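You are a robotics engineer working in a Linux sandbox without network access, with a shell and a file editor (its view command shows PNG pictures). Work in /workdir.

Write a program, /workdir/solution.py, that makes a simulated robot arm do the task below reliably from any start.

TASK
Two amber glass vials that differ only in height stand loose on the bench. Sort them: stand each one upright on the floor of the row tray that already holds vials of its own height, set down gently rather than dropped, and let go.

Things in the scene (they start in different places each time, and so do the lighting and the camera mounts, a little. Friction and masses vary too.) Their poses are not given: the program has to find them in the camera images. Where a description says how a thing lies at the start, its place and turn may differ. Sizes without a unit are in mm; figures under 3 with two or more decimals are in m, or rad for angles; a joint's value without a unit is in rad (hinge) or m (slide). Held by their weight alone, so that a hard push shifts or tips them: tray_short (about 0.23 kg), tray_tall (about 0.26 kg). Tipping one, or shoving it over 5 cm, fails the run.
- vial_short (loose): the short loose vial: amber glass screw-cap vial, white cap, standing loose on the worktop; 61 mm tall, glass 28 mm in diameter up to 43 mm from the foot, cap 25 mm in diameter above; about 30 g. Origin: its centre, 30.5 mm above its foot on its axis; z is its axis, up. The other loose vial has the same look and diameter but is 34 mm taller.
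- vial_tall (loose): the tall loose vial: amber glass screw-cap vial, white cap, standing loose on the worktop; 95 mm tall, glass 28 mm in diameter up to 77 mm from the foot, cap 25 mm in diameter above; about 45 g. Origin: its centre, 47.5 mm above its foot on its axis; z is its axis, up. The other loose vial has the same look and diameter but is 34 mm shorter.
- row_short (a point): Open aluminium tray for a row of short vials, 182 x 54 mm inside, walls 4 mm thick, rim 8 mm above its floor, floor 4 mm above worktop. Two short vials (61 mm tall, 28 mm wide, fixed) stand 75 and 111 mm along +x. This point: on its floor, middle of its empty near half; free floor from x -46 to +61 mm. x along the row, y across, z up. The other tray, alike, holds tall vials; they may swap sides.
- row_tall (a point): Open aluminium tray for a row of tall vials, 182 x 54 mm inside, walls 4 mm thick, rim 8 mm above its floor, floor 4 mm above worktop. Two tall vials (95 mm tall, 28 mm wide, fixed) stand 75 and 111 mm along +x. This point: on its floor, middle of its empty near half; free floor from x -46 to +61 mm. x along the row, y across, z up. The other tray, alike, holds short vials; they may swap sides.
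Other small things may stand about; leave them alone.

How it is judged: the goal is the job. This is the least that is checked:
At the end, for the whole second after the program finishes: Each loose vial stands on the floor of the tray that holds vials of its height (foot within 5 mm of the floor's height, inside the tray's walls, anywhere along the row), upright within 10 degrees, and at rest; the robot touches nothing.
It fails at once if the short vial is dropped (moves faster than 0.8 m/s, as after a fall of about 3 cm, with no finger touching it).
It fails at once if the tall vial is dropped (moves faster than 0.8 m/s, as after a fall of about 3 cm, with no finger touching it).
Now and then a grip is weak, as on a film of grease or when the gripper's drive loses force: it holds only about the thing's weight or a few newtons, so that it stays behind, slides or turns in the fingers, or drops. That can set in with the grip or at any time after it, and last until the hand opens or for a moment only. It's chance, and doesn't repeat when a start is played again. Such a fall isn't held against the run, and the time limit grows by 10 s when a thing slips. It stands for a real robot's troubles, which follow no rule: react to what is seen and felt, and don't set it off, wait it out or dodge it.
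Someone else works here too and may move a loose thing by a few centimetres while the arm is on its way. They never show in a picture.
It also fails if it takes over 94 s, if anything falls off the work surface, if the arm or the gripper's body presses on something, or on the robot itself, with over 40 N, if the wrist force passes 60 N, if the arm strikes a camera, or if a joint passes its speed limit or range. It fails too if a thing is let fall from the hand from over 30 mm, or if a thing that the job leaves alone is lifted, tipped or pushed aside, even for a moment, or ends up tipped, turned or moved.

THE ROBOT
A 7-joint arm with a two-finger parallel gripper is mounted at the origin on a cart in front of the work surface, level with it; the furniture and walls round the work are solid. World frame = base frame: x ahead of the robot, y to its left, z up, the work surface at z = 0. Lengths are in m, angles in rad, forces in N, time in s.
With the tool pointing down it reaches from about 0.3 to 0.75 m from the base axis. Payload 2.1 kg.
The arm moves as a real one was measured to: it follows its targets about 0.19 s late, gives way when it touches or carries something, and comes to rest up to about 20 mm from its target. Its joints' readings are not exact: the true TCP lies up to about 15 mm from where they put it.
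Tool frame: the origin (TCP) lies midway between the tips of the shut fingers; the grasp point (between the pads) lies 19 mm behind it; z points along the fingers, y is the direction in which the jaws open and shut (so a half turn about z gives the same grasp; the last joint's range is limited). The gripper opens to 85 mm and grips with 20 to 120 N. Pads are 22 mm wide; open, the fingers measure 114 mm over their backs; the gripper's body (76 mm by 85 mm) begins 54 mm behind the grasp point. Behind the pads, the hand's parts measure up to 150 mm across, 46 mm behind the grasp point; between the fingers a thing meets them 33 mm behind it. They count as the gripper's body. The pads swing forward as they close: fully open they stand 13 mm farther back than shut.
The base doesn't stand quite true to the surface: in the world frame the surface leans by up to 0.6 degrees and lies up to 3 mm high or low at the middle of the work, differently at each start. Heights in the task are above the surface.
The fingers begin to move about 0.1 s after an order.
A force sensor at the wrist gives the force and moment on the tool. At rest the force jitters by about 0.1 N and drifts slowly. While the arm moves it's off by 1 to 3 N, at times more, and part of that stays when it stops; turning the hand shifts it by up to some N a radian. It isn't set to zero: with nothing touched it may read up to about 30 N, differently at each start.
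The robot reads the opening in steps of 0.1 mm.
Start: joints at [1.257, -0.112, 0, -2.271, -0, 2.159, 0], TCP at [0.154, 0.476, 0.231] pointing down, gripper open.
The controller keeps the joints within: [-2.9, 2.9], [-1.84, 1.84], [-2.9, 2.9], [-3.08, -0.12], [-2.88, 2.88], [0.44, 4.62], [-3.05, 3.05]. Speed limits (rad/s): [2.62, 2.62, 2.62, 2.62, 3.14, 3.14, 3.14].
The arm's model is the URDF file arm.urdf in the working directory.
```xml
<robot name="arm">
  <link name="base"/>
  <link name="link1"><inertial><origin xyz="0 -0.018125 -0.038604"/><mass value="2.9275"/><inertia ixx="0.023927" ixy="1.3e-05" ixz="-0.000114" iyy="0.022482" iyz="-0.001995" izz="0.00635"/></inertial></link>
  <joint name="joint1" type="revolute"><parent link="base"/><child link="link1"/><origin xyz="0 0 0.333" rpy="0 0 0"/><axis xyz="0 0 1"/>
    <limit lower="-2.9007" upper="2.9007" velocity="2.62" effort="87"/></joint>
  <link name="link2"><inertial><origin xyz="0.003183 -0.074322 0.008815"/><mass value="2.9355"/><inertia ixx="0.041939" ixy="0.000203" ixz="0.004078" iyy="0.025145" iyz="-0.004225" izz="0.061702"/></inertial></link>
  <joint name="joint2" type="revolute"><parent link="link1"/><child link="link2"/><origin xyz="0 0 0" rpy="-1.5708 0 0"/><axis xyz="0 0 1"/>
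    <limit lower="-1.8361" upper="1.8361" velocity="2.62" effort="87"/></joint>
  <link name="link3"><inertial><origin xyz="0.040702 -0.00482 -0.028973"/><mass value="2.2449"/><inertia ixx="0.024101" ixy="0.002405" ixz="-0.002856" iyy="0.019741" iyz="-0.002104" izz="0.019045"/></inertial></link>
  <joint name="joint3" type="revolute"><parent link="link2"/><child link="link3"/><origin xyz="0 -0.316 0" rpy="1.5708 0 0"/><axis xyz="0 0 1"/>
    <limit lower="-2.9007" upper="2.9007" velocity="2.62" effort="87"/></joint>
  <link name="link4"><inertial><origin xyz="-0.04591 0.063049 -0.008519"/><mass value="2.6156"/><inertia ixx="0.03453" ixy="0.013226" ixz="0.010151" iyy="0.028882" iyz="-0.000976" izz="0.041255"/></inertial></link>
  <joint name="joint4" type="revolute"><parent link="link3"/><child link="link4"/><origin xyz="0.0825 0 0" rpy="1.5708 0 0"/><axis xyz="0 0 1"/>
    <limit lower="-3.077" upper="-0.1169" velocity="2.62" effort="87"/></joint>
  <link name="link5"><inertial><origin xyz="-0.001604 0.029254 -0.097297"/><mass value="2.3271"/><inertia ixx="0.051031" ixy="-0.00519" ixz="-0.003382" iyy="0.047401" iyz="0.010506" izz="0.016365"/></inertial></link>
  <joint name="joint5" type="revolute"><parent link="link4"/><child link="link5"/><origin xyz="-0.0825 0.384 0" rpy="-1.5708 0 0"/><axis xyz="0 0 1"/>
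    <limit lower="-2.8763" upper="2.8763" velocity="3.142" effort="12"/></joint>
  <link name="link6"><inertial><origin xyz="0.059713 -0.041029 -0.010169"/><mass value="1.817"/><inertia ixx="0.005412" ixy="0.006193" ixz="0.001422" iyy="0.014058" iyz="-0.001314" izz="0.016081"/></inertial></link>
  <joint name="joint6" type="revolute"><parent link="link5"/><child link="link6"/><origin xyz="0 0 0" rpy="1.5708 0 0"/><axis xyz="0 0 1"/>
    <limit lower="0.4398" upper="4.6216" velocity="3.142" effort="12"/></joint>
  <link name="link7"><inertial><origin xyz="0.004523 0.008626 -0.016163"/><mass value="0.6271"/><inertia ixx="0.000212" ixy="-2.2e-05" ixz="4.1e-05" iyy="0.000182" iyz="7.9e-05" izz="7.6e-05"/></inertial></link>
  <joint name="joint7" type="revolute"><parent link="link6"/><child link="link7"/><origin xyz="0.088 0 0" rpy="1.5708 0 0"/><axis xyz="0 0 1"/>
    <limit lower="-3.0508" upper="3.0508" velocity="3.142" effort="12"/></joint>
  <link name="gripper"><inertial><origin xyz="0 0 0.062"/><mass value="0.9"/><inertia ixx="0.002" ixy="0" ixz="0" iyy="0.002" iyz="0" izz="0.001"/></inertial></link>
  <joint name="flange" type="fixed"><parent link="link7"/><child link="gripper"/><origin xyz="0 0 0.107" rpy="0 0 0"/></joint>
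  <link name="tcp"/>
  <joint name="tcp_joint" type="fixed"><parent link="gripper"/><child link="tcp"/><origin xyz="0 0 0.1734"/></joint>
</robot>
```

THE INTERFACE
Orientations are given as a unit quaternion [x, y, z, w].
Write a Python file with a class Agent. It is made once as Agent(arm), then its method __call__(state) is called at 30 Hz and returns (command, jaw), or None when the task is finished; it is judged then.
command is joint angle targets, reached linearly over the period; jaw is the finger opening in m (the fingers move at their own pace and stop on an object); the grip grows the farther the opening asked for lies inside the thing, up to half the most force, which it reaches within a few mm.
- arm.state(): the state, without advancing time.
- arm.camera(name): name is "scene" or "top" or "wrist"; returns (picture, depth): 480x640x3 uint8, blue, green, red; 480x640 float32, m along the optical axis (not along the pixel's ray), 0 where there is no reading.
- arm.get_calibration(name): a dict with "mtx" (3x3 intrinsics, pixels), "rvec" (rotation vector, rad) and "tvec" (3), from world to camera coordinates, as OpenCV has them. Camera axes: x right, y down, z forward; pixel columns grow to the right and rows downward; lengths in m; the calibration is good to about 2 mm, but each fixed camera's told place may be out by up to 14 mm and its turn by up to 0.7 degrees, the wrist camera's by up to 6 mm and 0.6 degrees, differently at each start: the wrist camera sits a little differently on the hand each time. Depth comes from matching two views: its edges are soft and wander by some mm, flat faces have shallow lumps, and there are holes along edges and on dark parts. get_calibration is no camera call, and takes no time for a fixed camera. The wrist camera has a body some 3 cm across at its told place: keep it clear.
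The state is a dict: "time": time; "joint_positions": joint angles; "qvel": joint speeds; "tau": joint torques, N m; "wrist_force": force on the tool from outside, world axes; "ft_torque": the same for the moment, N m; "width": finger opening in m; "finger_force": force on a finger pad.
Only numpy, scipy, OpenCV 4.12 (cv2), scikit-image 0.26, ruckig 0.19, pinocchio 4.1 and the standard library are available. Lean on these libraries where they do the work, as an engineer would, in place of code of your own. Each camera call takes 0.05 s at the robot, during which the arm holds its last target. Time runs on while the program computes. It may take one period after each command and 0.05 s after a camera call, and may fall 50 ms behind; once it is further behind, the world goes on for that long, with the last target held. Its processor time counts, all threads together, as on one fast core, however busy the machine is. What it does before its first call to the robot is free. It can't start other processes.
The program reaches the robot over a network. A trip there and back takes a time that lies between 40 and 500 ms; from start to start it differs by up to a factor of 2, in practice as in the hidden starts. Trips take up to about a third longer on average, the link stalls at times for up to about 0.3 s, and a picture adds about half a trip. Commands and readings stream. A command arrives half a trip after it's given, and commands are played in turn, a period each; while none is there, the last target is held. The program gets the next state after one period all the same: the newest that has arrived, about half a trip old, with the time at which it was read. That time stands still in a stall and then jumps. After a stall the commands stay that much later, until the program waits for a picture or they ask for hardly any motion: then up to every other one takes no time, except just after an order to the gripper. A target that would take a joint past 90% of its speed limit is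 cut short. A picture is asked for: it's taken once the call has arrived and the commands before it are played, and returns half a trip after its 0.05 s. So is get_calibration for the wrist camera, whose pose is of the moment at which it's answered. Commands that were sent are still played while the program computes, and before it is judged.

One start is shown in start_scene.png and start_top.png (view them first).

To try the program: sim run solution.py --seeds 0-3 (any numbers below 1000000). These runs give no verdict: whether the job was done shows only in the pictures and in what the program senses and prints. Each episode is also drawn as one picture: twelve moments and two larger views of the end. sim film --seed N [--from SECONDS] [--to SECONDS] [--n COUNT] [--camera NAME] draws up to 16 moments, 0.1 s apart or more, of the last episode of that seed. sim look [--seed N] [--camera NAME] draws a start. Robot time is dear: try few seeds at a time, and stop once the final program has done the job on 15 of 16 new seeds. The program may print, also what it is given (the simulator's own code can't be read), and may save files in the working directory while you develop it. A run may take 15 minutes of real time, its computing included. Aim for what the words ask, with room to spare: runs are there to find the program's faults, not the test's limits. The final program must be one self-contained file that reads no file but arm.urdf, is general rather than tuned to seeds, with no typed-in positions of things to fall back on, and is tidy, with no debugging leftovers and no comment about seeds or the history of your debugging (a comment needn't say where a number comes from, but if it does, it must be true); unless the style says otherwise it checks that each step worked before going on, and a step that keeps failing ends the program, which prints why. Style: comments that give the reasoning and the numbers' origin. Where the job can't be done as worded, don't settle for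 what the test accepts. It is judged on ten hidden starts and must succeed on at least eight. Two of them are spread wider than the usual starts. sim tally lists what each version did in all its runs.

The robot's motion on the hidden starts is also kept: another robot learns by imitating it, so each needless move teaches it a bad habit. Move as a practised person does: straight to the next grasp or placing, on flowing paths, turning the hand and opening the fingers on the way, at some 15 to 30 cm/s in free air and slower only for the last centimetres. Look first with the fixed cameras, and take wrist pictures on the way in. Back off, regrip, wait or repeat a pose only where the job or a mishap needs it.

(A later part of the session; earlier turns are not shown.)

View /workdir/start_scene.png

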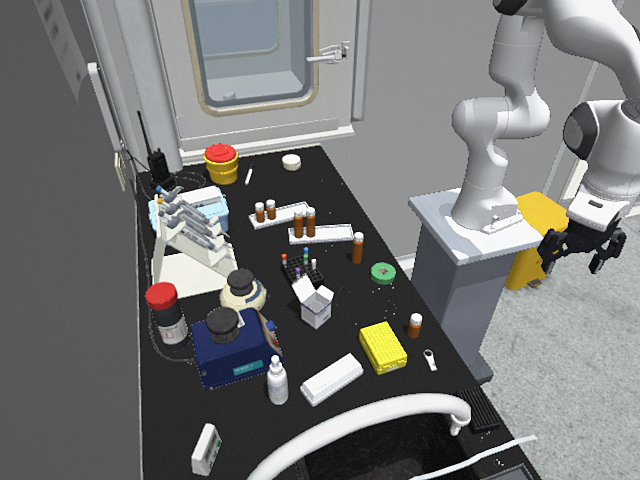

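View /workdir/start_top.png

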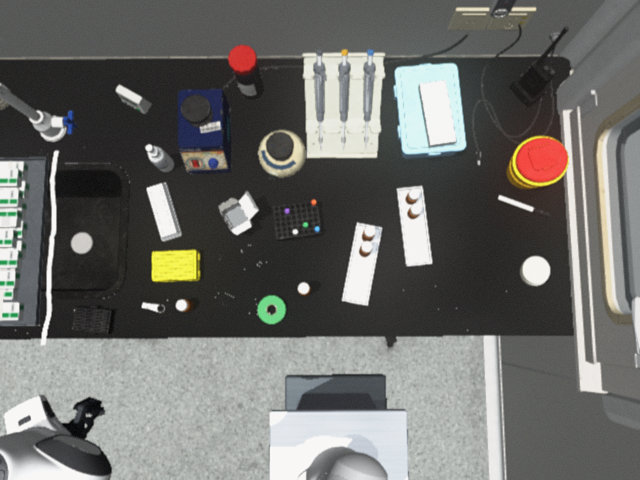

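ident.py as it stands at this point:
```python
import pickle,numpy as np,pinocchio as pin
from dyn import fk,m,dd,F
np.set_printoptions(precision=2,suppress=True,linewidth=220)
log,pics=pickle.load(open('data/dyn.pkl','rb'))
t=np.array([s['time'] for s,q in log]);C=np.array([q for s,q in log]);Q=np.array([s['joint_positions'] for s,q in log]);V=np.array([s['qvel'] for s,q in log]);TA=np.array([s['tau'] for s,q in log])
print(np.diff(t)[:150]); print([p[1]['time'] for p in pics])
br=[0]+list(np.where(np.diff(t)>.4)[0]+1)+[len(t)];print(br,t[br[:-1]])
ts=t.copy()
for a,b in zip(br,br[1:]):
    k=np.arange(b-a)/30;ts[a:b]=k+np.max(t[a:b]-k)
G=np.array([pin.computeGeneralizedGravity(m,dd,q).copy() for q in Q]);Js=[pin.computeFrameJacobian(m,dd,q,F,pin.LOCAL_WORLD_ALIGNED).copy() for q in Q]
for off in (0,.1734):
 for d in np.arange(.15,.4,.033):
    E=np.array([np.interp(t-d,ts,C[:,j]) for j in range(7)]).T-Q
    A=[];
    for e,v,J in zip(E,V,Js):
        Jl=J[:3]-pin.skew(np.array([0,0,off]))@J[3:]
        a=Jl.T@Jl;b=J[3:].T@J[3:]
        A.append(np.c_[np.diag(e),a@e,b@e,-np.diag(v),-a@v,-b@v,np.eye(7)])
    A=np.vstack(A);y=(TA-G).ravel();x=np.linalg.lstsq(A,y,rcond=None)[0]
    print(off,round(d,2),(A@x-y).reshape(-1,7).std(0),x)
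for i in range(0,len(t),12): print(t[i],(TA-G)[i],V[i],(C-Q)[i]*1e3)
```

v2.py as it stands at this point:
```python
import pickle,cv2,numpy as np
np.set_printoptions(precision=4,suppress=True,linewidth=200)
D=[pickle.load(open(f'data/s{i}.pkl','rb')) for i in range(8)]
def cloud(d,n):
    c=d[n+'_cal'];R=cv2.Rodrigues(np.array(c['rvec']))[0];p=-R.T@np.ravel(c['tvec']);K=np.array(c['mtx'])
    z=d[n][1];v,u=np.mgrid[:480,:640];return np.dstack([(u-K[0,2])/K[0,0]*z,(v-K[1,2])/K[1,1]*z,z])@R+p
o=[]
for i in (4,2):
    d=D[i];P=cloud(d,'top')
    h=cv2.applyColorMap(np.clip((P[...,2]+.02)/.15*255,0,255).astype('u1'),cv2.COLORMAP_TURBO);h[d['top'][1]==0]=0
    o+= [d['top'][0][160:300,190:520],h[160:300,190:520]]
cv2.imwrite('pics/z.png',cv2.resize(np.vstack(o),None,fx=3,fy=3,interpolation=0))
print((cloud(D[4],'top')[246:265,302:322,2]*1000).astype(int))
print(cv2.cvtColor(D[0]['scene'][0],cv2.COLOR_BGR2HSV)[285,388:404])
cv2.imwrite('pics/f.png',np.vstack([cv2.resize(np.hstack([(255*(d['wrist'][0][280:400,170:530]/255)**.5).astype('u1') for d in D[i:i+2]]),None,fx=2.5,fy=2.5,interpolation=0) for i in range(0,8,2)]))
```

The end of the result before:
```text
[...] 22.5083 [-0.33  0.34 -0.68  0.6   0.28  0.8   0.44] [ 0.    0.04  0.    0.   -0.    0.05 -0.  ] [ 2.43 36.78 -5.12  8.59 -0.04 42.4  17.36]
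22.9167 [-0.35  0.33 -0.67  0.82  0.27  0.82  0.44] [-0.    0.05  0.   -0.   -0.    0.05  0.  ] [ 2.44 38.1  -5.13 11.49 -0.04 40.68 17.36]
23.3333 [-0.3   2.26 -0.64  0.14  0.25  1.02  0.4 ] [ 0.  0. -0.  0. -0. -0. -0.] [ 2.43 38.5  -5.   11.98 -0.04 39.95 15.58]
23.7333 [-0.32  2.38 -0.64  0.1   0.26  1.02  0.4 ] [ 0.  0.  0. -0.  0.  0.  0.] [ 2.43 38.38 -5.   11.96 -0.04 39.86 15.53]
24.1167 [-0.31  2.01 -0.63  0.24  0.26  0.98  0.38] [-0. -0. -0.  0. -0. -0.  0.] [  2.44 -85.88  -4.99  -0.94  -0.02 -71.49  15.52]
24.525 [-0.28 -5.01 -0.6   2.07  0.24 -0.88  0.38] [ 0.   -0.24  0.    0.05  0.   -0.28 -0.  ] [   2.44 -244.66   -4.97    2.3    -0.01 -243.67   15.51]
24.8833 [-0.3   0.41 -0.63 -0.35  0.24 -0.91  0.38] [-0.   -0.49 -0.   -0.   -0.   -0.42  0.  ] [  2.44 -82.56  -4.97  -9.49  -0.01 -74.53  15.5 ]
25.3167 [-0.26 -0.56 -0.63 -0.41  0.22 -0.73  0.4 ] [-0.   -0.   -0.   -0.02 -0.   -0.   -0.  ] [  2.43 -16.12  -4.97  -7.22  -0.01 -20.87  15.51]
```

```bash
cd /workdir; cat > ident2.py <<'E'
exec(open('ident.py').read().split('for off in')[0].replace('print(','(lambda *a:0)('))
Kq=np.array([40,30,50,25,35,25,10.]);Dq=np.array([4,6,5,5,3,2,1.])
def KD(J,kx):
    Jl=J[:3]-pin.skew(np.array([0,0,.1734]))@J[3:];a=Jl.T@Jl;b=J[3:].T@J[3:]
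    return np.diag(Kq)+kx*a+15*b,np.diag(Dq)+37*a+2*b
tu,iu=np.unique(t,return_index=True)
Ac=np.array([(np.interp(t+.05,tu,V[iu,j])-np.interp(t-.05,tu,V[iu,j]))/.1 for j in range(7)]).T
Dy=np.array([pin.rnea(m,dd,q,v,a).copy() for q,v,a in zip(Q,V,Ac)])-G
for kx in(300,400,500,750):
  for d in (.31,.33,.34,.35,.37):
    E=np.array([np.interp(t-d,ts,C[:,j]) for j in range(7)]).T-Q
    U=np.array([KD(J,kx)[0]@e-KD(J,kx)[1]@v for e,v,J in zip(E,V,Js)])
    print(kx,d,(U-TA+G).std(0),(U-TA+G).mean(0))
E=np.array([np.interp(t-.34,ts,C[:,j]) for j in range(7)]).T-Q
U=np.array([KD(J,400)[0]@e-KD(J,400)[1]@v for e,v,J in zip(E,V,Js)])-Dy
for j in range(7):
    print(j,[(lo,round(float(np.median(U[k,j])),2),round(float(U[k,j].std()),2)) for lo,hi in((-1,-.2),(-.2,-.04),(-.04,-.005),(.005,.04),(.04,.2),(.2,1)) if (k:=(V[:,j]>lo)&(V[:,j]<hi)).sum()>2])
for i in range(0,len(t),14): print(t[i],U[i],(TA-G-Dy)[i],V[i])
E
python3 ident2.py
```

```text
300 0.31 [0.71 0.2  0.23 0.24 0.08 0.1  0.12] [-0.26 -0.11 -0.07 -0.03  0.04  0.    0.08]
300 0.33 [0.38 0.3  0.41 0.29 0.06 0.09 0.1 ] [-0.13 -0.12  0.02 -0.    0.04  0.    0.07]
300 0.34 [0.42 0.37 0.56 0.33 0.06 0.08 0.12] [-0.06 -0.13  0.06  0.01  0.04 -0.    0.06]
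300 0.35 [0.58 0.44 0.71 0.38 0.07 0.08 0.15] [ 0.01 -0.14  0.11  0.02  0.03 -0.    0.05]
300 0.37 [1.04 0.59 1.04 0.5  0.11 0.09 0.24] [ 0.15 -0.15  0.19  0.05  0.03 -0.01  0.04]
400 0.31 [1.34 0.25 0.71 0.31 0.06 0.05 0.12] [-0.46 -0.15 -0.26  0.04  0.03  0.02  0.08]
400 0.33 [0.78 0.17 0.37 0.2  0.05 0.04 0.1 ] [-0.3  -0.17 -0.15  0.07  0.03  0.02  0.06]
400 0.34 [0.55 0.2  0.29 0.19 0.06 0.04 0.12] [-0.22 -0.18 -0.1   0.09  0.03  0.02  0.06]
400 0.35 [0.43 0.26 0.35 0.2  0.07 0.05 0.15] [-0.14 -0.19 -0.04  0.11  0.03  0.02  0.05]
400 0.37 [0.72 0.42 0.69 0.31 0.11 0.08 0.24] [ 0.02 -0.21  0.06  0.14  0.02  0.01  0.04]
500 0.31 [1.99 0.52 1.35 0.59 0.05 0.12 0.11] [-0.66 -0.2  -0.46  0.11  0.03  0.04  0.08]
500 0.33 [1.32 0.35 0.87 0.42 0.05 0.11 0.1 ] [-0.47 -0.22 -0.32  0.15  0.02  0.04  0.06]
500 0.34 [1.   0.29 0.65 0.34 0.06 0.11 0.12] [-0.38 -0.23 -0.26  0.17  0.02  0.04  0.06]
500 0.35 [0.72 0.26 0.46 0.29 0.08 0.11 0.15] [-0.29 -0.24 -0.19  0.19  0.02  0.04  0.05]
500 0.37 [0.52 0.32 0.43 0.25 0.12 0.12 0.24] [-0.11 -0.27 -0.06  0.23  0.02  0.04  0.04]
750 0.31 [3.65 1.26 2.99 1.38 0.1  0.36 0.1 ] [-1.15 -0.31 -0.94  0.29  0.    0.08  0.07]
750 0.33 [2.74 1.01 2.28 1.13 0.1  0.34 0.09] [-0.91 -0.34 -0.75  0.34  0.    0.09  0.06]
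750 0.34 [2.29 0.89 1.92 1.02 0.11 0.33 0.12] [-0.79 -0.36 -0.66  0.37  0.    0.09  0.05]
750 0.35 [1.86 0.78 1.58 0.91 0.12 0.32 0.16] [-0.67 -0.37 -0.56  0.4   0.    0.09  0.05]
750 0.37 [1.04 0.61 0.93 0.71 0.15 0.3  0.24] [-0.43 -0.41 -0.37  0.46  0.    0.09  0.03]
0 [(-1, -2.2, 0.56), (-0.2, -0.93, 0.59), (-0.04, -0.85, 0.34), (0.005, 0.4, 0.27), (0.04, 0.25, 0.55), (0.2, 0.63, 0.9)]
1 [(-1, -2.18, 0.24), (-0.2, -2.06, 0.27), (-0.04, -1.86, 0.39), (0.005, 0.07, 0.25), (0.04, 0.22, 0.29), (0.2, -0.3, 0.51)]
2 [(-0.04, -1.12, 0.32), (0.005, 0.12, 0.58)]
3 [(-1, -0.68, 0.12), (-0.2, -0.36, 0.34), (-0.04, -0.32, 0.28), (0.005, 1.49, 0.21), (0.04, 1.59, 0.3)]
4 []
5 [(-1, -0.79, 0.06), (-0.2, -0.77, 0.1), (-0.04, 0.32, 0.54), (0.005, 0.83, 0.03), (0.04, 0.83, 0.03), (0.2, 0.75, 0.05)]
6 [(-1, -0.19, 0.35), (-0.2, -0.37, 0.1), (-0.04, -0.41, 0.02), (0.005, 0.48, 0.06), (0.04, 0.52, 0.08), (0.2, 0.47, 0.07)]
0.0 [ 0.01 -0.06  0.01 -0.06 -0.    0.06 -0.  ] [-0.15 -0.2  -0.18  0.06 -0.    0.02 -0.04] [-0. -0. -0.  0.  0. -0. -0.]
1.0167 [-0.3  -0.2  -0.23 -0.06  0.01  0.08  0.06] [-0.77 -0.15 -0.65 -0.32  0.02  0.03  0.09] [ 0. -0.  0. -0.  0. -0.  0.]
1.4333 [-0.85 -2.43 -0.56 -0.21  0.07  0.86  0.42] [-0.83 -2.28 -0.87 -0.2   0.06  0.83  0.39] [-0.24 -0.09 -0.01 -0.18  0.    0.04  0.06]
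1.9167 [-2.48 -2.1  -1.23 -0.7  -0.01  0.81  0.52] [-1.01 -1.84 -0.94 -0.26 -0.05  0.82  0.41] [-0.74 -0.27 -0.02 -0.45  0.    0.18  0.11]
2.4167 [-2.2   0.51 -1.07 -0.26  0.06  0.83  0.54] [-0.69  0.48 -0.8  -0.25 -0.    0.77  0.43] [-0.84  0.04 -0.   -0.09  0.    0.19  0.06]
2.875 [-1.29  0.37 -0.57  1.66  0.17  0.8   0.51] [-0.71  0.29 -0.49  1.48  0.12  0.76  0.44] [-0.35  0.25 -0.    0.15 -0.    0.08  0.09]
3.3417 [-0.72  0.05  0.08  1.49  0.22  0.79  0.49] [-0.7   0.2   0.09  1.41  0.19  0.76  0.45] [ 0.    0.02  0.    0.02 -0.   -0.    0.03]
3.8167 [-0.62 -0.13  0.2   1.5   0.21  0.77  0.49] [-0.6   0.04  0.19  1.43  0.2   0.74  0.46] [ 0. -0.  0. -0. -0. -0.  0.]
4.9083 [-0.6  -0.11  0.2   1.5   0.21  0.76  0.49] [-0.61  0.01  0.17  1.45  0.2   0.75  0.45] [-0. -0.  0.  0. -0.  0.  0.]
5.3833 [-0.83  0.14  0.06  1.43  0.2   0.67  0.47] [-0.85  0.34  0.    1.45  0.2   0.68  0.44] [-0.    0.03 -0.    0.04  0.    0.   -0.  ]
5.85 [-0.88  0.1   0.02  1.48  0.21  0.68  0.47] [-0.87  0.28  0.02  1.42  0.2   0.66  0.43] [ 0.  0.  0.  0. -0. -0. -0.]
6.3 [-0.86  0.05  0.03  1.5   0.2   0.68  0.47] [-0.86  0.23  0.02  1.43  0.19  0.66  0.44] [-0.  0.  0.  0.  0. -0. -0.]
6.7667 [0.28 0.09 0.59 1.53 0.19 0.67 0.48] [0.27 0.26 0.57 1.45 0.19 0.65 0.44] [ 0.    0.01  0.01  0.   -0.   -0.    0.01]
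7.25 [0.25 0.06 0.57 1.51 0.19 0.66 0.49] [0.24 0.24 0.55 1.47 0.18 0.64 0.47] [-0.  0. -0.  0.  0.  0. -0.]
7.6917 [ 0.21 -0.14  0.53  1.38  0.19  0.44  0.49] [ 0.24 -0.15  0.53  1.46  0.18  0.39  0.46] [ 0.   -0.    0.    0.01 -0.    0.    0.  ]
8.1833 [ 0.24 -0.57  0.56  1.49  0.19  0.21  0.49] [ 0.26 -0.4   0.57  1.42  0.17  0.2   0.44] [-0. -0.  0. -0.  0.  0. -0.]
8.625 [ 0.23 -0.54  0.56  1.46  0.2   0.21  0.5 ] [ 0.24 -0.36  0.54  1.4   0.18  0.19  0.46] [ 0. -0.  0.  0. -0. -0. -0.]
9.1083 [-0.97 -0.08 -0.92  1.46  0.32  0.32  0.39] [ 0.55  0.19  0.45  1.41 -0.1   0.3  -0.45] [ 0.24  0.    0.01 -0.    0.   -0.   -0.56]
9.5667 [ 0.25  0.05  0.3   1.53 -0.02  0.57 -0.19] [ 0.38  0.22  0.52  1.47 -0.1   0.55 -0.38] [ 0.14  0.05  0.    0.04 -0.   -0.   -0.35]
10.05 [ 0.17 -0.03 -0.    1.55 -0.18  0.55 -0.43] [ 0.14  0.13 -0.07  1.48 -0.19  0.53 -0.45] [-0.    0.   -0.    0.   -0.    0.   -0.01]
11.1083 [ 0.1   0.   -0.07  1.51 -0.18  0.55 -0.42] [ 0.11  0.18 -0.09  1.47 -0.19  0.51 -0.44] [-0.  0. -0. -0. -0. -0. -0.]
11.575 [-1.18 -0.27 -0.83  0.89 -0.1   0.45 -0.3 ] [-1.02 -0.07 -0.75  0.91 -0.11  0.46 -0.34] [-0.01  0.   -0.    0.    0.   -0.   -0.  ]
12.0583 [-2.18 -2.33 -1.11 -0.53 -0.21  0.37 -0.44] [-0.87 -1.99 -0.72 -0.41 -0.24  0.38 -0.5 ] [-0.57 -0.14 -0.02 -0.17 -0.   -0.   -0.18]
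12.5167 [-2.27 -1.75 -1.11  0.19 -0.22  0.04 -0.4 ] [-0.67 -1.6  -0.72  0.07 -0.26  0.03 -0.48] [-0.81 -0.04 -0.01  0.    0.    0.   -0.27]
12.975 [-1.76  0.3  -0.89  1.84 -0.17 -0.18 -0.35] [-0.51  0.32 -0.33  1.47 -0.22 -0.24 -0.45] [-0.38  0.09 -0.    0.14  0.   -0.   -0.09]
13.45 [-0.46 -0.03  0.35  1.54 -0.14 -0.29 -0.32] [-0.37  0.07  0.43  1.47 -0.15 -0.3  -0.36] [-0.    0.02 -0.    0.01 -0.    0.    0.  ]
13.8917 [-0.49 -0.18  0.33  1.56 -0.14 -0.3  -0.32] [-0.35 -0.04  0.43  1.49 -0.15 -0.33 -0.35] [ 0.  0. -0.  0. -0. -0. -0.]
14.975 [-0.48 -0.18  0.32  1.51 -0.15 -0.28 -0.32] [-0.36  0.09  0.43  1.33 -0.15 -0.27 -0.35] [-0.  0.  0.  0.  0.  0.  0.]
15.4417 [-0.46 -0.9   0.35  0.43 -0.15  0.71 -0.32] [-0.37  0.23  0.43 -0.4  -0.14  0.87 -0.35] [ 0.    0.35  0.   -0.06  0.    0.4   0.  ]
15.9083 [-0.51 -0.15  0.29  0.38 -0.13  0.81 -0.32] [-0.39 -0.07  0.41  0.3  -0.16  0.8  -0.36] [ 0.    0.06  0.   -0.   -0.    0.04  0.  ]
16.3583 [-0.48 -1.12  0.32  0.8  -0.13  0.86 -0.32] [-0.39 -0.97  0.45  0.71 -0.16  0.86 -0.35] [-0.  0.  0.  0.  0. -0. -0.]
17.4 [-0.41 -1.1   0.38  0.76 -0.14  0.86 -0.31] [-0.37 -0.95  0.45  0.71 -0.16  0.84 -0.34] [ 0. -0. -0. -0.  0. -0. -0.]
17.8417 [ 1.17 -2.27  0.58 -0.61  0.21  0.9   0.59] [ 0.99 -2.11  0.7  -0.65  0.16  0.87  0.53] [ 0.24 -0.02  0.   -0.08  0.    0.04  0.2 ]
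18.3167 [ 0.72 -1.99  0.62 -0.53  0.17  0.82  0.4 ] [ 0.42 -1.75  0.68 -0.52  0.15  0.81  0.39] [ 0.34 -0.13  0.   -0.13 -0.    0.02  0.32]
18.7667 [-0.38 -1.73 -0.72 -0.53  0.27  0.82  0.47] [-0.35 -1.59 -0.7  -0.61  0.26  0.81  0.43] [ 0. -0. -0. -0. -0.  0.  0.]
19.2417 [-0.37 -1.76 -0.72 -0.5   0.27  0.83  0.47] [-0.34 -1.59 -0.69 -0.6   0.26  0.82  0.45] [-0. -0. -0. -0.  0. -0. -0.]
19.7167 [-0.39 -0.67 -0.74 -0.09  0.28  0.73  0.47] [-0.35  0.32 -0.71 -0.58  0.27  0.87  0.44] [-0.    0.01 -0.   -0.07 -0.    0.13 -0.  ]
20.2 [-0.41  0.01 -0.77  0.37  0.3   0.78  0.47] [-0.35  0.09 -0.69  0.28  0.27  0.78  0.45] [-0.    0.16  0.    0.    0.    0.12  0.  ]
20.675 [-0.4  -0.55 -0.76  0.77  0.3   0.82  0.48] [-0.33 -0.4  -0.68  0.69  0.27  0.81  0.45] [ 0. -0.  0. -0.  0.  0. -0.]
21.1333 [-0.39 -0.59 -0.75  0.79  0.29  0.84  0.47] [-0.36 -0.42 -0.69  0.7   0.27  0.82  0.44] [-0.  0.  0. -0. -0. -0.  0.]
21.5917 [-0.39  0.29 -0.75  0.29  0.3   0.84  0.48] [-0.33  0.4  -0.68  0.22  0.26  0.81  0.45] [ 0.    0.02 -0.   -0.   -0.    0.03  0.  ]
22.0417 [-0.39  0.23 -0.75  0.47  0.3   0.84  0.47] [-0.34  0.32 -0.68  0.4   0.28  0.81  0.45] [ 0.    0.05  0.    0.   -0.    0.05 -0.  ]
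22.5083 [-0.4   0.23 -0.77  0.68  0.3   0.84  0.47] [-0.34  0.32 -0.69  0.62  0.28  0.8   0.44] [ 0.    0.04  0.    0.   -0.    0.05 -0.  ]
22.9667 [-0.43  0.9  -0.79  0.63  0.32  0.76  0.47] [-0.37  0.97 -0.72  0.59  0.28  0.78  0.44] [ 0.    0.05 -0.   -0.   -0.    0.05  0.  ]
23.4667 [-0.36  2.19 -0.71  0.22  0.28  1.07  0.43] [-0.32  2.36 -0.65  0.11  0.26  1.05  0.4 ] [-0. -0. -0. -0. -0. -0. -0.]
23.9 [-0.34  2.21 -0.7   0.18  0.27  1.06  0.42] [-0.29  2.36 -0.64  0.12  0.25  1.04  0.4 ] [ 0.  0. -0.  0.  0.  0.  0.]
24.4 [-0.38 -1.86 -0.74  0.91  0.28 -0.34  0.42] [-0.31 -1.93 -0.63  0.93  0.25 -0.39  0.37] [-0.   -0.03  0.    0.02 -0.    0.    0.  ]
24.8333 [-0.34 -1.92 -0.69  0.9   0.26 -0.76  0.42] [-0.27 -1.54 -0.6   0.93  0.23 -0.81  0.38] [ 0.   -0.54 -0.    0.   -0.   -0.49  0.  ]
25.3167 [-0.35 -0.69 -0.69 -0.42  0.24 -0.72  0.43] [-0.26 -0.52 -0.63 -0.49  0.22 -0.74  0.4 ] [-0.   -0.   -0.   -0.02 -0.   -0.   -0.  ]
```

```bash
cd /workdir; cat > solution.py <<'E'
"""Sort two loose vials into the trays that hold vials of their own height.

The top camera gives a map: vials, trays, and the clutter to keep clear of. Map and arm may
disagree by 3 cm, so the hand stops once just above each vial and each tray, and the last
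centimetres are aimed from a wrist picture, in which the arm's own error cancels.

Lengths are in m, angles in rad. "Given" marks a figure from the task's description; other
tolerances and margins are design choices unless a comment says where they come from.
"""
from collections import deque
from dataclasses import dataclass, field, replace

import cv2
import numpy as np
import pinocchio as pin
import ruckig
from scipy import ndimage
from scipy.optimize import least_squares
from scipy.spatial import ConvexHull, cKDTree
from scipy.spatial.transform import Rotation

cv2.setNumThreads(1)  # the time of all threads is charged, so more of them gain nothing

DT = 1 / 30
UP = np.array([0.0, 0.0, 1.0])
HAND_DOWN = np.diag([1.0, -1.0, -1.0])

# Given sizes.
HEIGHTS = {"short": 0.061, "tall": 0.095}
GLASS_RADIUS, CAP_RADIUS, CAP_HEIGHT = 0.014, 0.0125, 0.018
TRAY_HALF = np.array([0.095, 0.031])  # 182 x 54 mm inside plus 4 mm walls
TRAY_FLOOR, TRAY_RIM = 0.004, 0.012
ROW_POINT = -0.0455                   # middle of the empty half, from the tray's centre
FIXED_VIALS = ROW_POINT + np.array([0.075, 0.111])
PAD_HALF_WIDTH = 0.011

# Fingertips 38 mm below the vial's top put 20 mm of glass between the pads and keep the cap
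# 14 mm from the palm (given: 19 + 33 mm behind the TCP).
GRASP_DEPTH = 0.038
JAW_WIDE, JAW_NARROW = 0.058, 0.044   # 15 or 8 mm of air on each side of the glass
JAW_GRIP = 0.015                      # far enough inside glass and cap for the full grip
JAW_EMPTY = 0.021                     # narrower than the cap: nothing is held

FAST, APPROACH, TOUCH = 0.28, 0.12, 0.02  # m/s: in free air, last centimetres, setting down
TURN_LEVER = 0.2    # m of path that a radian of turn counts for: 1.4 rad/s at full speed
MAP_DOUBT = 0.035   # sideways error allowed for between the map and the arm
HEADROOM = 0.035    # kept above the map: the arm's given 15 mm, plus rounded path corners
ATTEMPTS = 5


class Mishap(Exception):
    """A step did not work, but may if it is tried again."""


class GiveUp(Exception):
    """The job cannot be finished."""


# ------------------------------------------------------------------------------- geometry

def pose(rotation, position):
    matrix = np.eye(4)
    matrix[:3, :3], matrix[:3, 3] = rotation, position
    return matrix


def moved(matrix, offset):
    return pose(matrix[:3, :3], matrix[:3, 3] + offset)


def transform(matrix, points):
    return points @ matrix[:3, :3].T + matrix[:3, 3]


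def unit(vector):
    return vector / max(np.linalg.norm(vector), 1e-9)


def wrap(angle):
    return (angle + np.pi) % (2 * np.pi) - np.pi


def flat_distance(a, b):
    return np.linalg.norm(a[..., :2] - b[..., :2], axis=-1)


def turn_onto(a, b):
    """The smallest rotation that takes direction a to direction b."""
    return pin.Quaternion.FromTwoVectors(a, b).matrix()


def hand_rotation(yaw, pitch=0.0, roll=0.0):
    """All zero is fingers down and tool x ahead; pitch is about the jaws' axis."""
    return pin.rpy.rpyToMatrix(roll, pitch, yaw) @ HAND_DOWN


def to_coords(matrix):
    """A pose as x, y, z, yaw, pitch, roll. Yaw is kept within half a turn of the direction
    from the base, so that interpolating it never crosses the last joint's stop."""
    roll, pitch, yaw = pin.rpy.matrixToRpy(matrix[:3, :3] @ HAND_DOWN)
    azimuth = np.arctan2(matrix[1, 3], matrix[0, 3])
    return np.r_[matrix[:3, 3], azimuth + wrap(yaw - azimuth), pitch, roll]


def to_pose(coords):
    return pose(hand_rotation(*coords[3:]), coords[:3])


@dataclass
class Vial:
    kind: str
    foot: np.ndarray
    axis: np.ndarray = field(default_factory=UP.copy)  # from foot to cap

    @property
    def height(self):
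        return HEIGHTS[self.kind]

    @property
    def top(self):
        return self.foot + self.height * self.axis

    @property
    def centre(self):
        return self.foot + self.height / 2 * self.axis

    def transformed(self, matrix):
        return Vial(self.kind, transform(matrix, self.foot), matrix[:3, :3] @ self.axis)

    def distance(self, points):
        """Distance of points from the vial's axis, between foot and top."""
        along = np.clip((points - self.foot) @ self.axis, 0, self.height)
        return np.linalg.norm(points - self.foot - along[..., None] * self.axis, axis=-1)

    def surface(self):
        angle, z = np.meshgrid(np.arange(8) * np.pi / 4, np.linspace(0, self.height, 8))
        points = np.dstack([GLASS_RADIUS * np.cos(angle), GLASS_RADIUS * np.sin(angle), z])
        return transform(pose(turn_onto(UP, self.axis), self.foot), points.reshape(-1, 3))


@dataclass
class Tray:
    centre: np.ndarray  # on the bench
    yaw: float          # direction from the empty half to the fixed vials

    @property
    def frame(self):
        return pose(pin.rpy.rpyToMatrix(0.0, 0.0, self.yaw), self.centre + TRAY_FLOOR * UP)

    def floor_point(self, along):
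        return transform(self.frame, np.array([along, 0.0, 0.0]))

    def outside(self, points):
        """How far points lie outside the outer walls (negative: inside)."""
        local = transform(np.linalg.inv(self.frame), points)
        return (np.abs(local[..., :2]) - TRAY_HALF).max(axis=-1)


class Grid:
    """Square cells on the bench round a centre; rows run along x, columns along y."""

    def __init__(self, centre, half_size, cell):
        half = np.round(np.broadcast_to(half_size, 2) / cell).astype(int)
        self.origin, self.cell = np.asarray(centre)[:2] - half * cell, cell
        self.shape = tuple(2 * half + 1)

    def index(self, points):
        cells = np.round((points[..., :2] - self.origin) / self.cell).astype(int)
        cells = np.clip(cells, 0, np.array(self.shape) - 1)
        return cells[..., 0], cells[..., 1]

    def points(self):
        rows, columns = np.indices(self.shape) * self.cell
        return np.dstack([rows + self.origin[0], columns + self.origin[1], 0 * rows])


# The arm's given reach (0.3 to 0.75 m) with room for the hand round it. It begins ahead of
# the robot's own base and starting pose, which so stay out of the map.
WORK_MIDDLE, WORK_HALF = np.array([0.60, 0.0]), np.array([0.34, 0.70])
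WORK_GRID = Grid(WORK_MIDDLE, WORK_HALF, 0.005)


def in_work_area(points):
    return ((np.abs(points[..., 0] - WORK_MIDDLE[0]) < WORK_HALF[0])
            & (np.abs(points[..., 1] - WORK_MIDDLE[1]) < WORK_HALF[1]))


def pad_setback(opening):
    """How far the fingertips stand behind the TCP: the swing of a 57 mm link, which agrees
    with the given 13 mm at full opening."""
    return 0.057 - np.sqrt(0.057 ** 2 - (opening / 2 - 0.006) ** 2)


def hand_boxes(opening):
    """The hand as boxes that run back along the tool's axis: x middle, x half size, y half
    size and front z, in the tool frame. From the given sizes; the arm's links are estimates."""
    tip = -pad_setback(opening)
    return np.array([
        [0.0, PAD_HALF_WIDTH, opening / 2 + 0.0145, tip],  # fingers and the gap they sweep
        [0.0, 0.019, opening / 2 + 0.0325, tip - 0.042],   # knuckles
        [0.0, 0.019, 0.072, -0.072],                       # outer links
        [0.0, 0.038, 0.043, -0.073],                       # body
        [-0.064, 0.024, 0.025, -0.122],                    # wrist camera, at its told place
        [0.0, 0.055, 0.055, -0.165],                       # flange
        [0.0, 0.100, 0.100, -0.225],                       # the arm's wrist
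    ])


def hand_distance(points, opening):
    """Distance from the hand of each point, given in the tool frame."""
    middle, half_x, half_y, front = hand_boxes(opening).T[:, :, None]
    x, y, z = points.T
    squared = (np.maximum(np.abs(x - middle) - half_x, 0) ** 2
               + np.maximum(np.abs(y) - half_y, 0) ** 2 + np.maximum(z - front, 0) ** 2)
    return np.sqrt(squared.min(axis=0))


def clearance(hand, opening, obstacles):
    """The least gap to the obstacles while the hand comes in along its axis to a pose."""
    local = transform(np.linalg.inv(hand), obstacles)
    near = (np.abs(local[:, 0]) < 0.13) & (np.abs(local[:, 1]) < 0.13) & (local[:, 2] > -0.42)
    return hand_distance(local[near], opening).min(initial=1.0)


def hand_underside(opening):
    """Points on the front faces of the hand's boxes."""
    return np.array([(middle + i * half_x, j * half_y, front)
                     for middle, half_x, half_y, front in hand_boxes(opening)
                     for i in (-1, 0, 1) for j in (-1, 0, 1)])


# ----------------------------------------------------------------------------- perception

def camera_pose(calibration):
    rotation = Rotation.from_rotvec(np.ravel(calibration["rvec"])).as_matrix()
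    return np.linalg.inv(pose(rotation, np.ravel(calibration["tvec"])))


def refine_mount(picture, intrinsics, mount, opening):
    """Correct the wrist camera's place on the hand (given: up to 6 mm out, half a pad's
    half-width) by shifting it until the outline of the dark pads falls on the picture's edges."""
    tip = -pad_setback(opening)
    outline, outward = [], []
    for y in (-opening / 2, opening / 2):
        for x in np.linspace(-0.008, 0.008, 10):
            outline.append((x, y, tip))
            outward.append((0, 0, 1))
        for side in (-1, 1):
            for back in np.linspace(0.004, 0.030, 8):
                outline.append((side * PAD_HALF_WIDTH, y, tip - back))
                outward.append((side, 0, 0))

    def pixels(points):
        local = transform(np.linalg.inv(mount), points)
        return (local @ intrinsics[:2].T / local[..., 2:]).astype(np.float32)

    outline = np.array(outline)
    normal = pixels(outline + 0.001 * np.array(outward)) - pixels(outline)
    normal *= 1.5 / np.linalg.norm(normal, axis=1, keepdims=True)
    grey = cv2.cvtColor(picture, cv2.COLOR_BGR2GRAY).astype(np.float32)
    grey = np.log(cv2.GaussianBlur(grey, (0, 0), 1.0) + 10)  # log: the same in any light
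    best = np.zeros(3)
    for step, count in ((0.001, 8), (0.00025, 4)):
        shifts = best + step * (np.indices([2 * count + 1] * 3).reshape(3, -1).T - count)
        edge = pixels(outline - shifts[:, None])
        contrast = (cv2.remap(grey, edge + normal, None, cv2.INTER_LINEAR)
                    - cv2.remap(grey, edge - normal, None, cv2.INTER_LINEAR))
        best = shifts[np.sqrt(contrast.clip(0)).mean(axis=1).argmax()]
    return moved(mount, best)


def blobs(mask, least_pixels):
    """The row and column indices of each connected patch of a mask."""
    count, labels, stats, _ = cv2.connectedComponentsWithStats(mask.astype(np.uint8))
    for label in range(1, count):
        left, top, width, height, area = stats[label]
        if area >= least_pixels:
            rows, columns = np.nonzero(labels[top:top + height, left:left + width] == label)
            yield rows + top, columns + left


def eroded(mask, size):
    return cv2.erode(mask.astype(np.uint8), np.ones((size, size), np.uint8)) > 0


def thinned(points, count):
    return points[::max(1, len(points) // count)]


def fit_vial(kind, glass, cap, guesses=()):
    """Fit the vial's two cylinders to points seen on its glass and cap; None if they don't
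    fit. The robust loss discounts points that soft depth edges have smeared."""
    if len(glass) < 40 or len(cap) < 15:
        return None
    glass, cap, height = thinned(glass, 150), thinned(cap, 100), HEIGHTS[kind]

    def off_cylinder(points, axis, low, high, radius):
        along = points @ axis
        radial = np.linalg.norm(points - along[:, None] * axis, axis=1) - radius
        axial = np.maximum(low - along, along - high)
        return np.hypot(radial.clip(0), axial.clip(0)) + np.minimum(np.maximum(radial, axial), 0)

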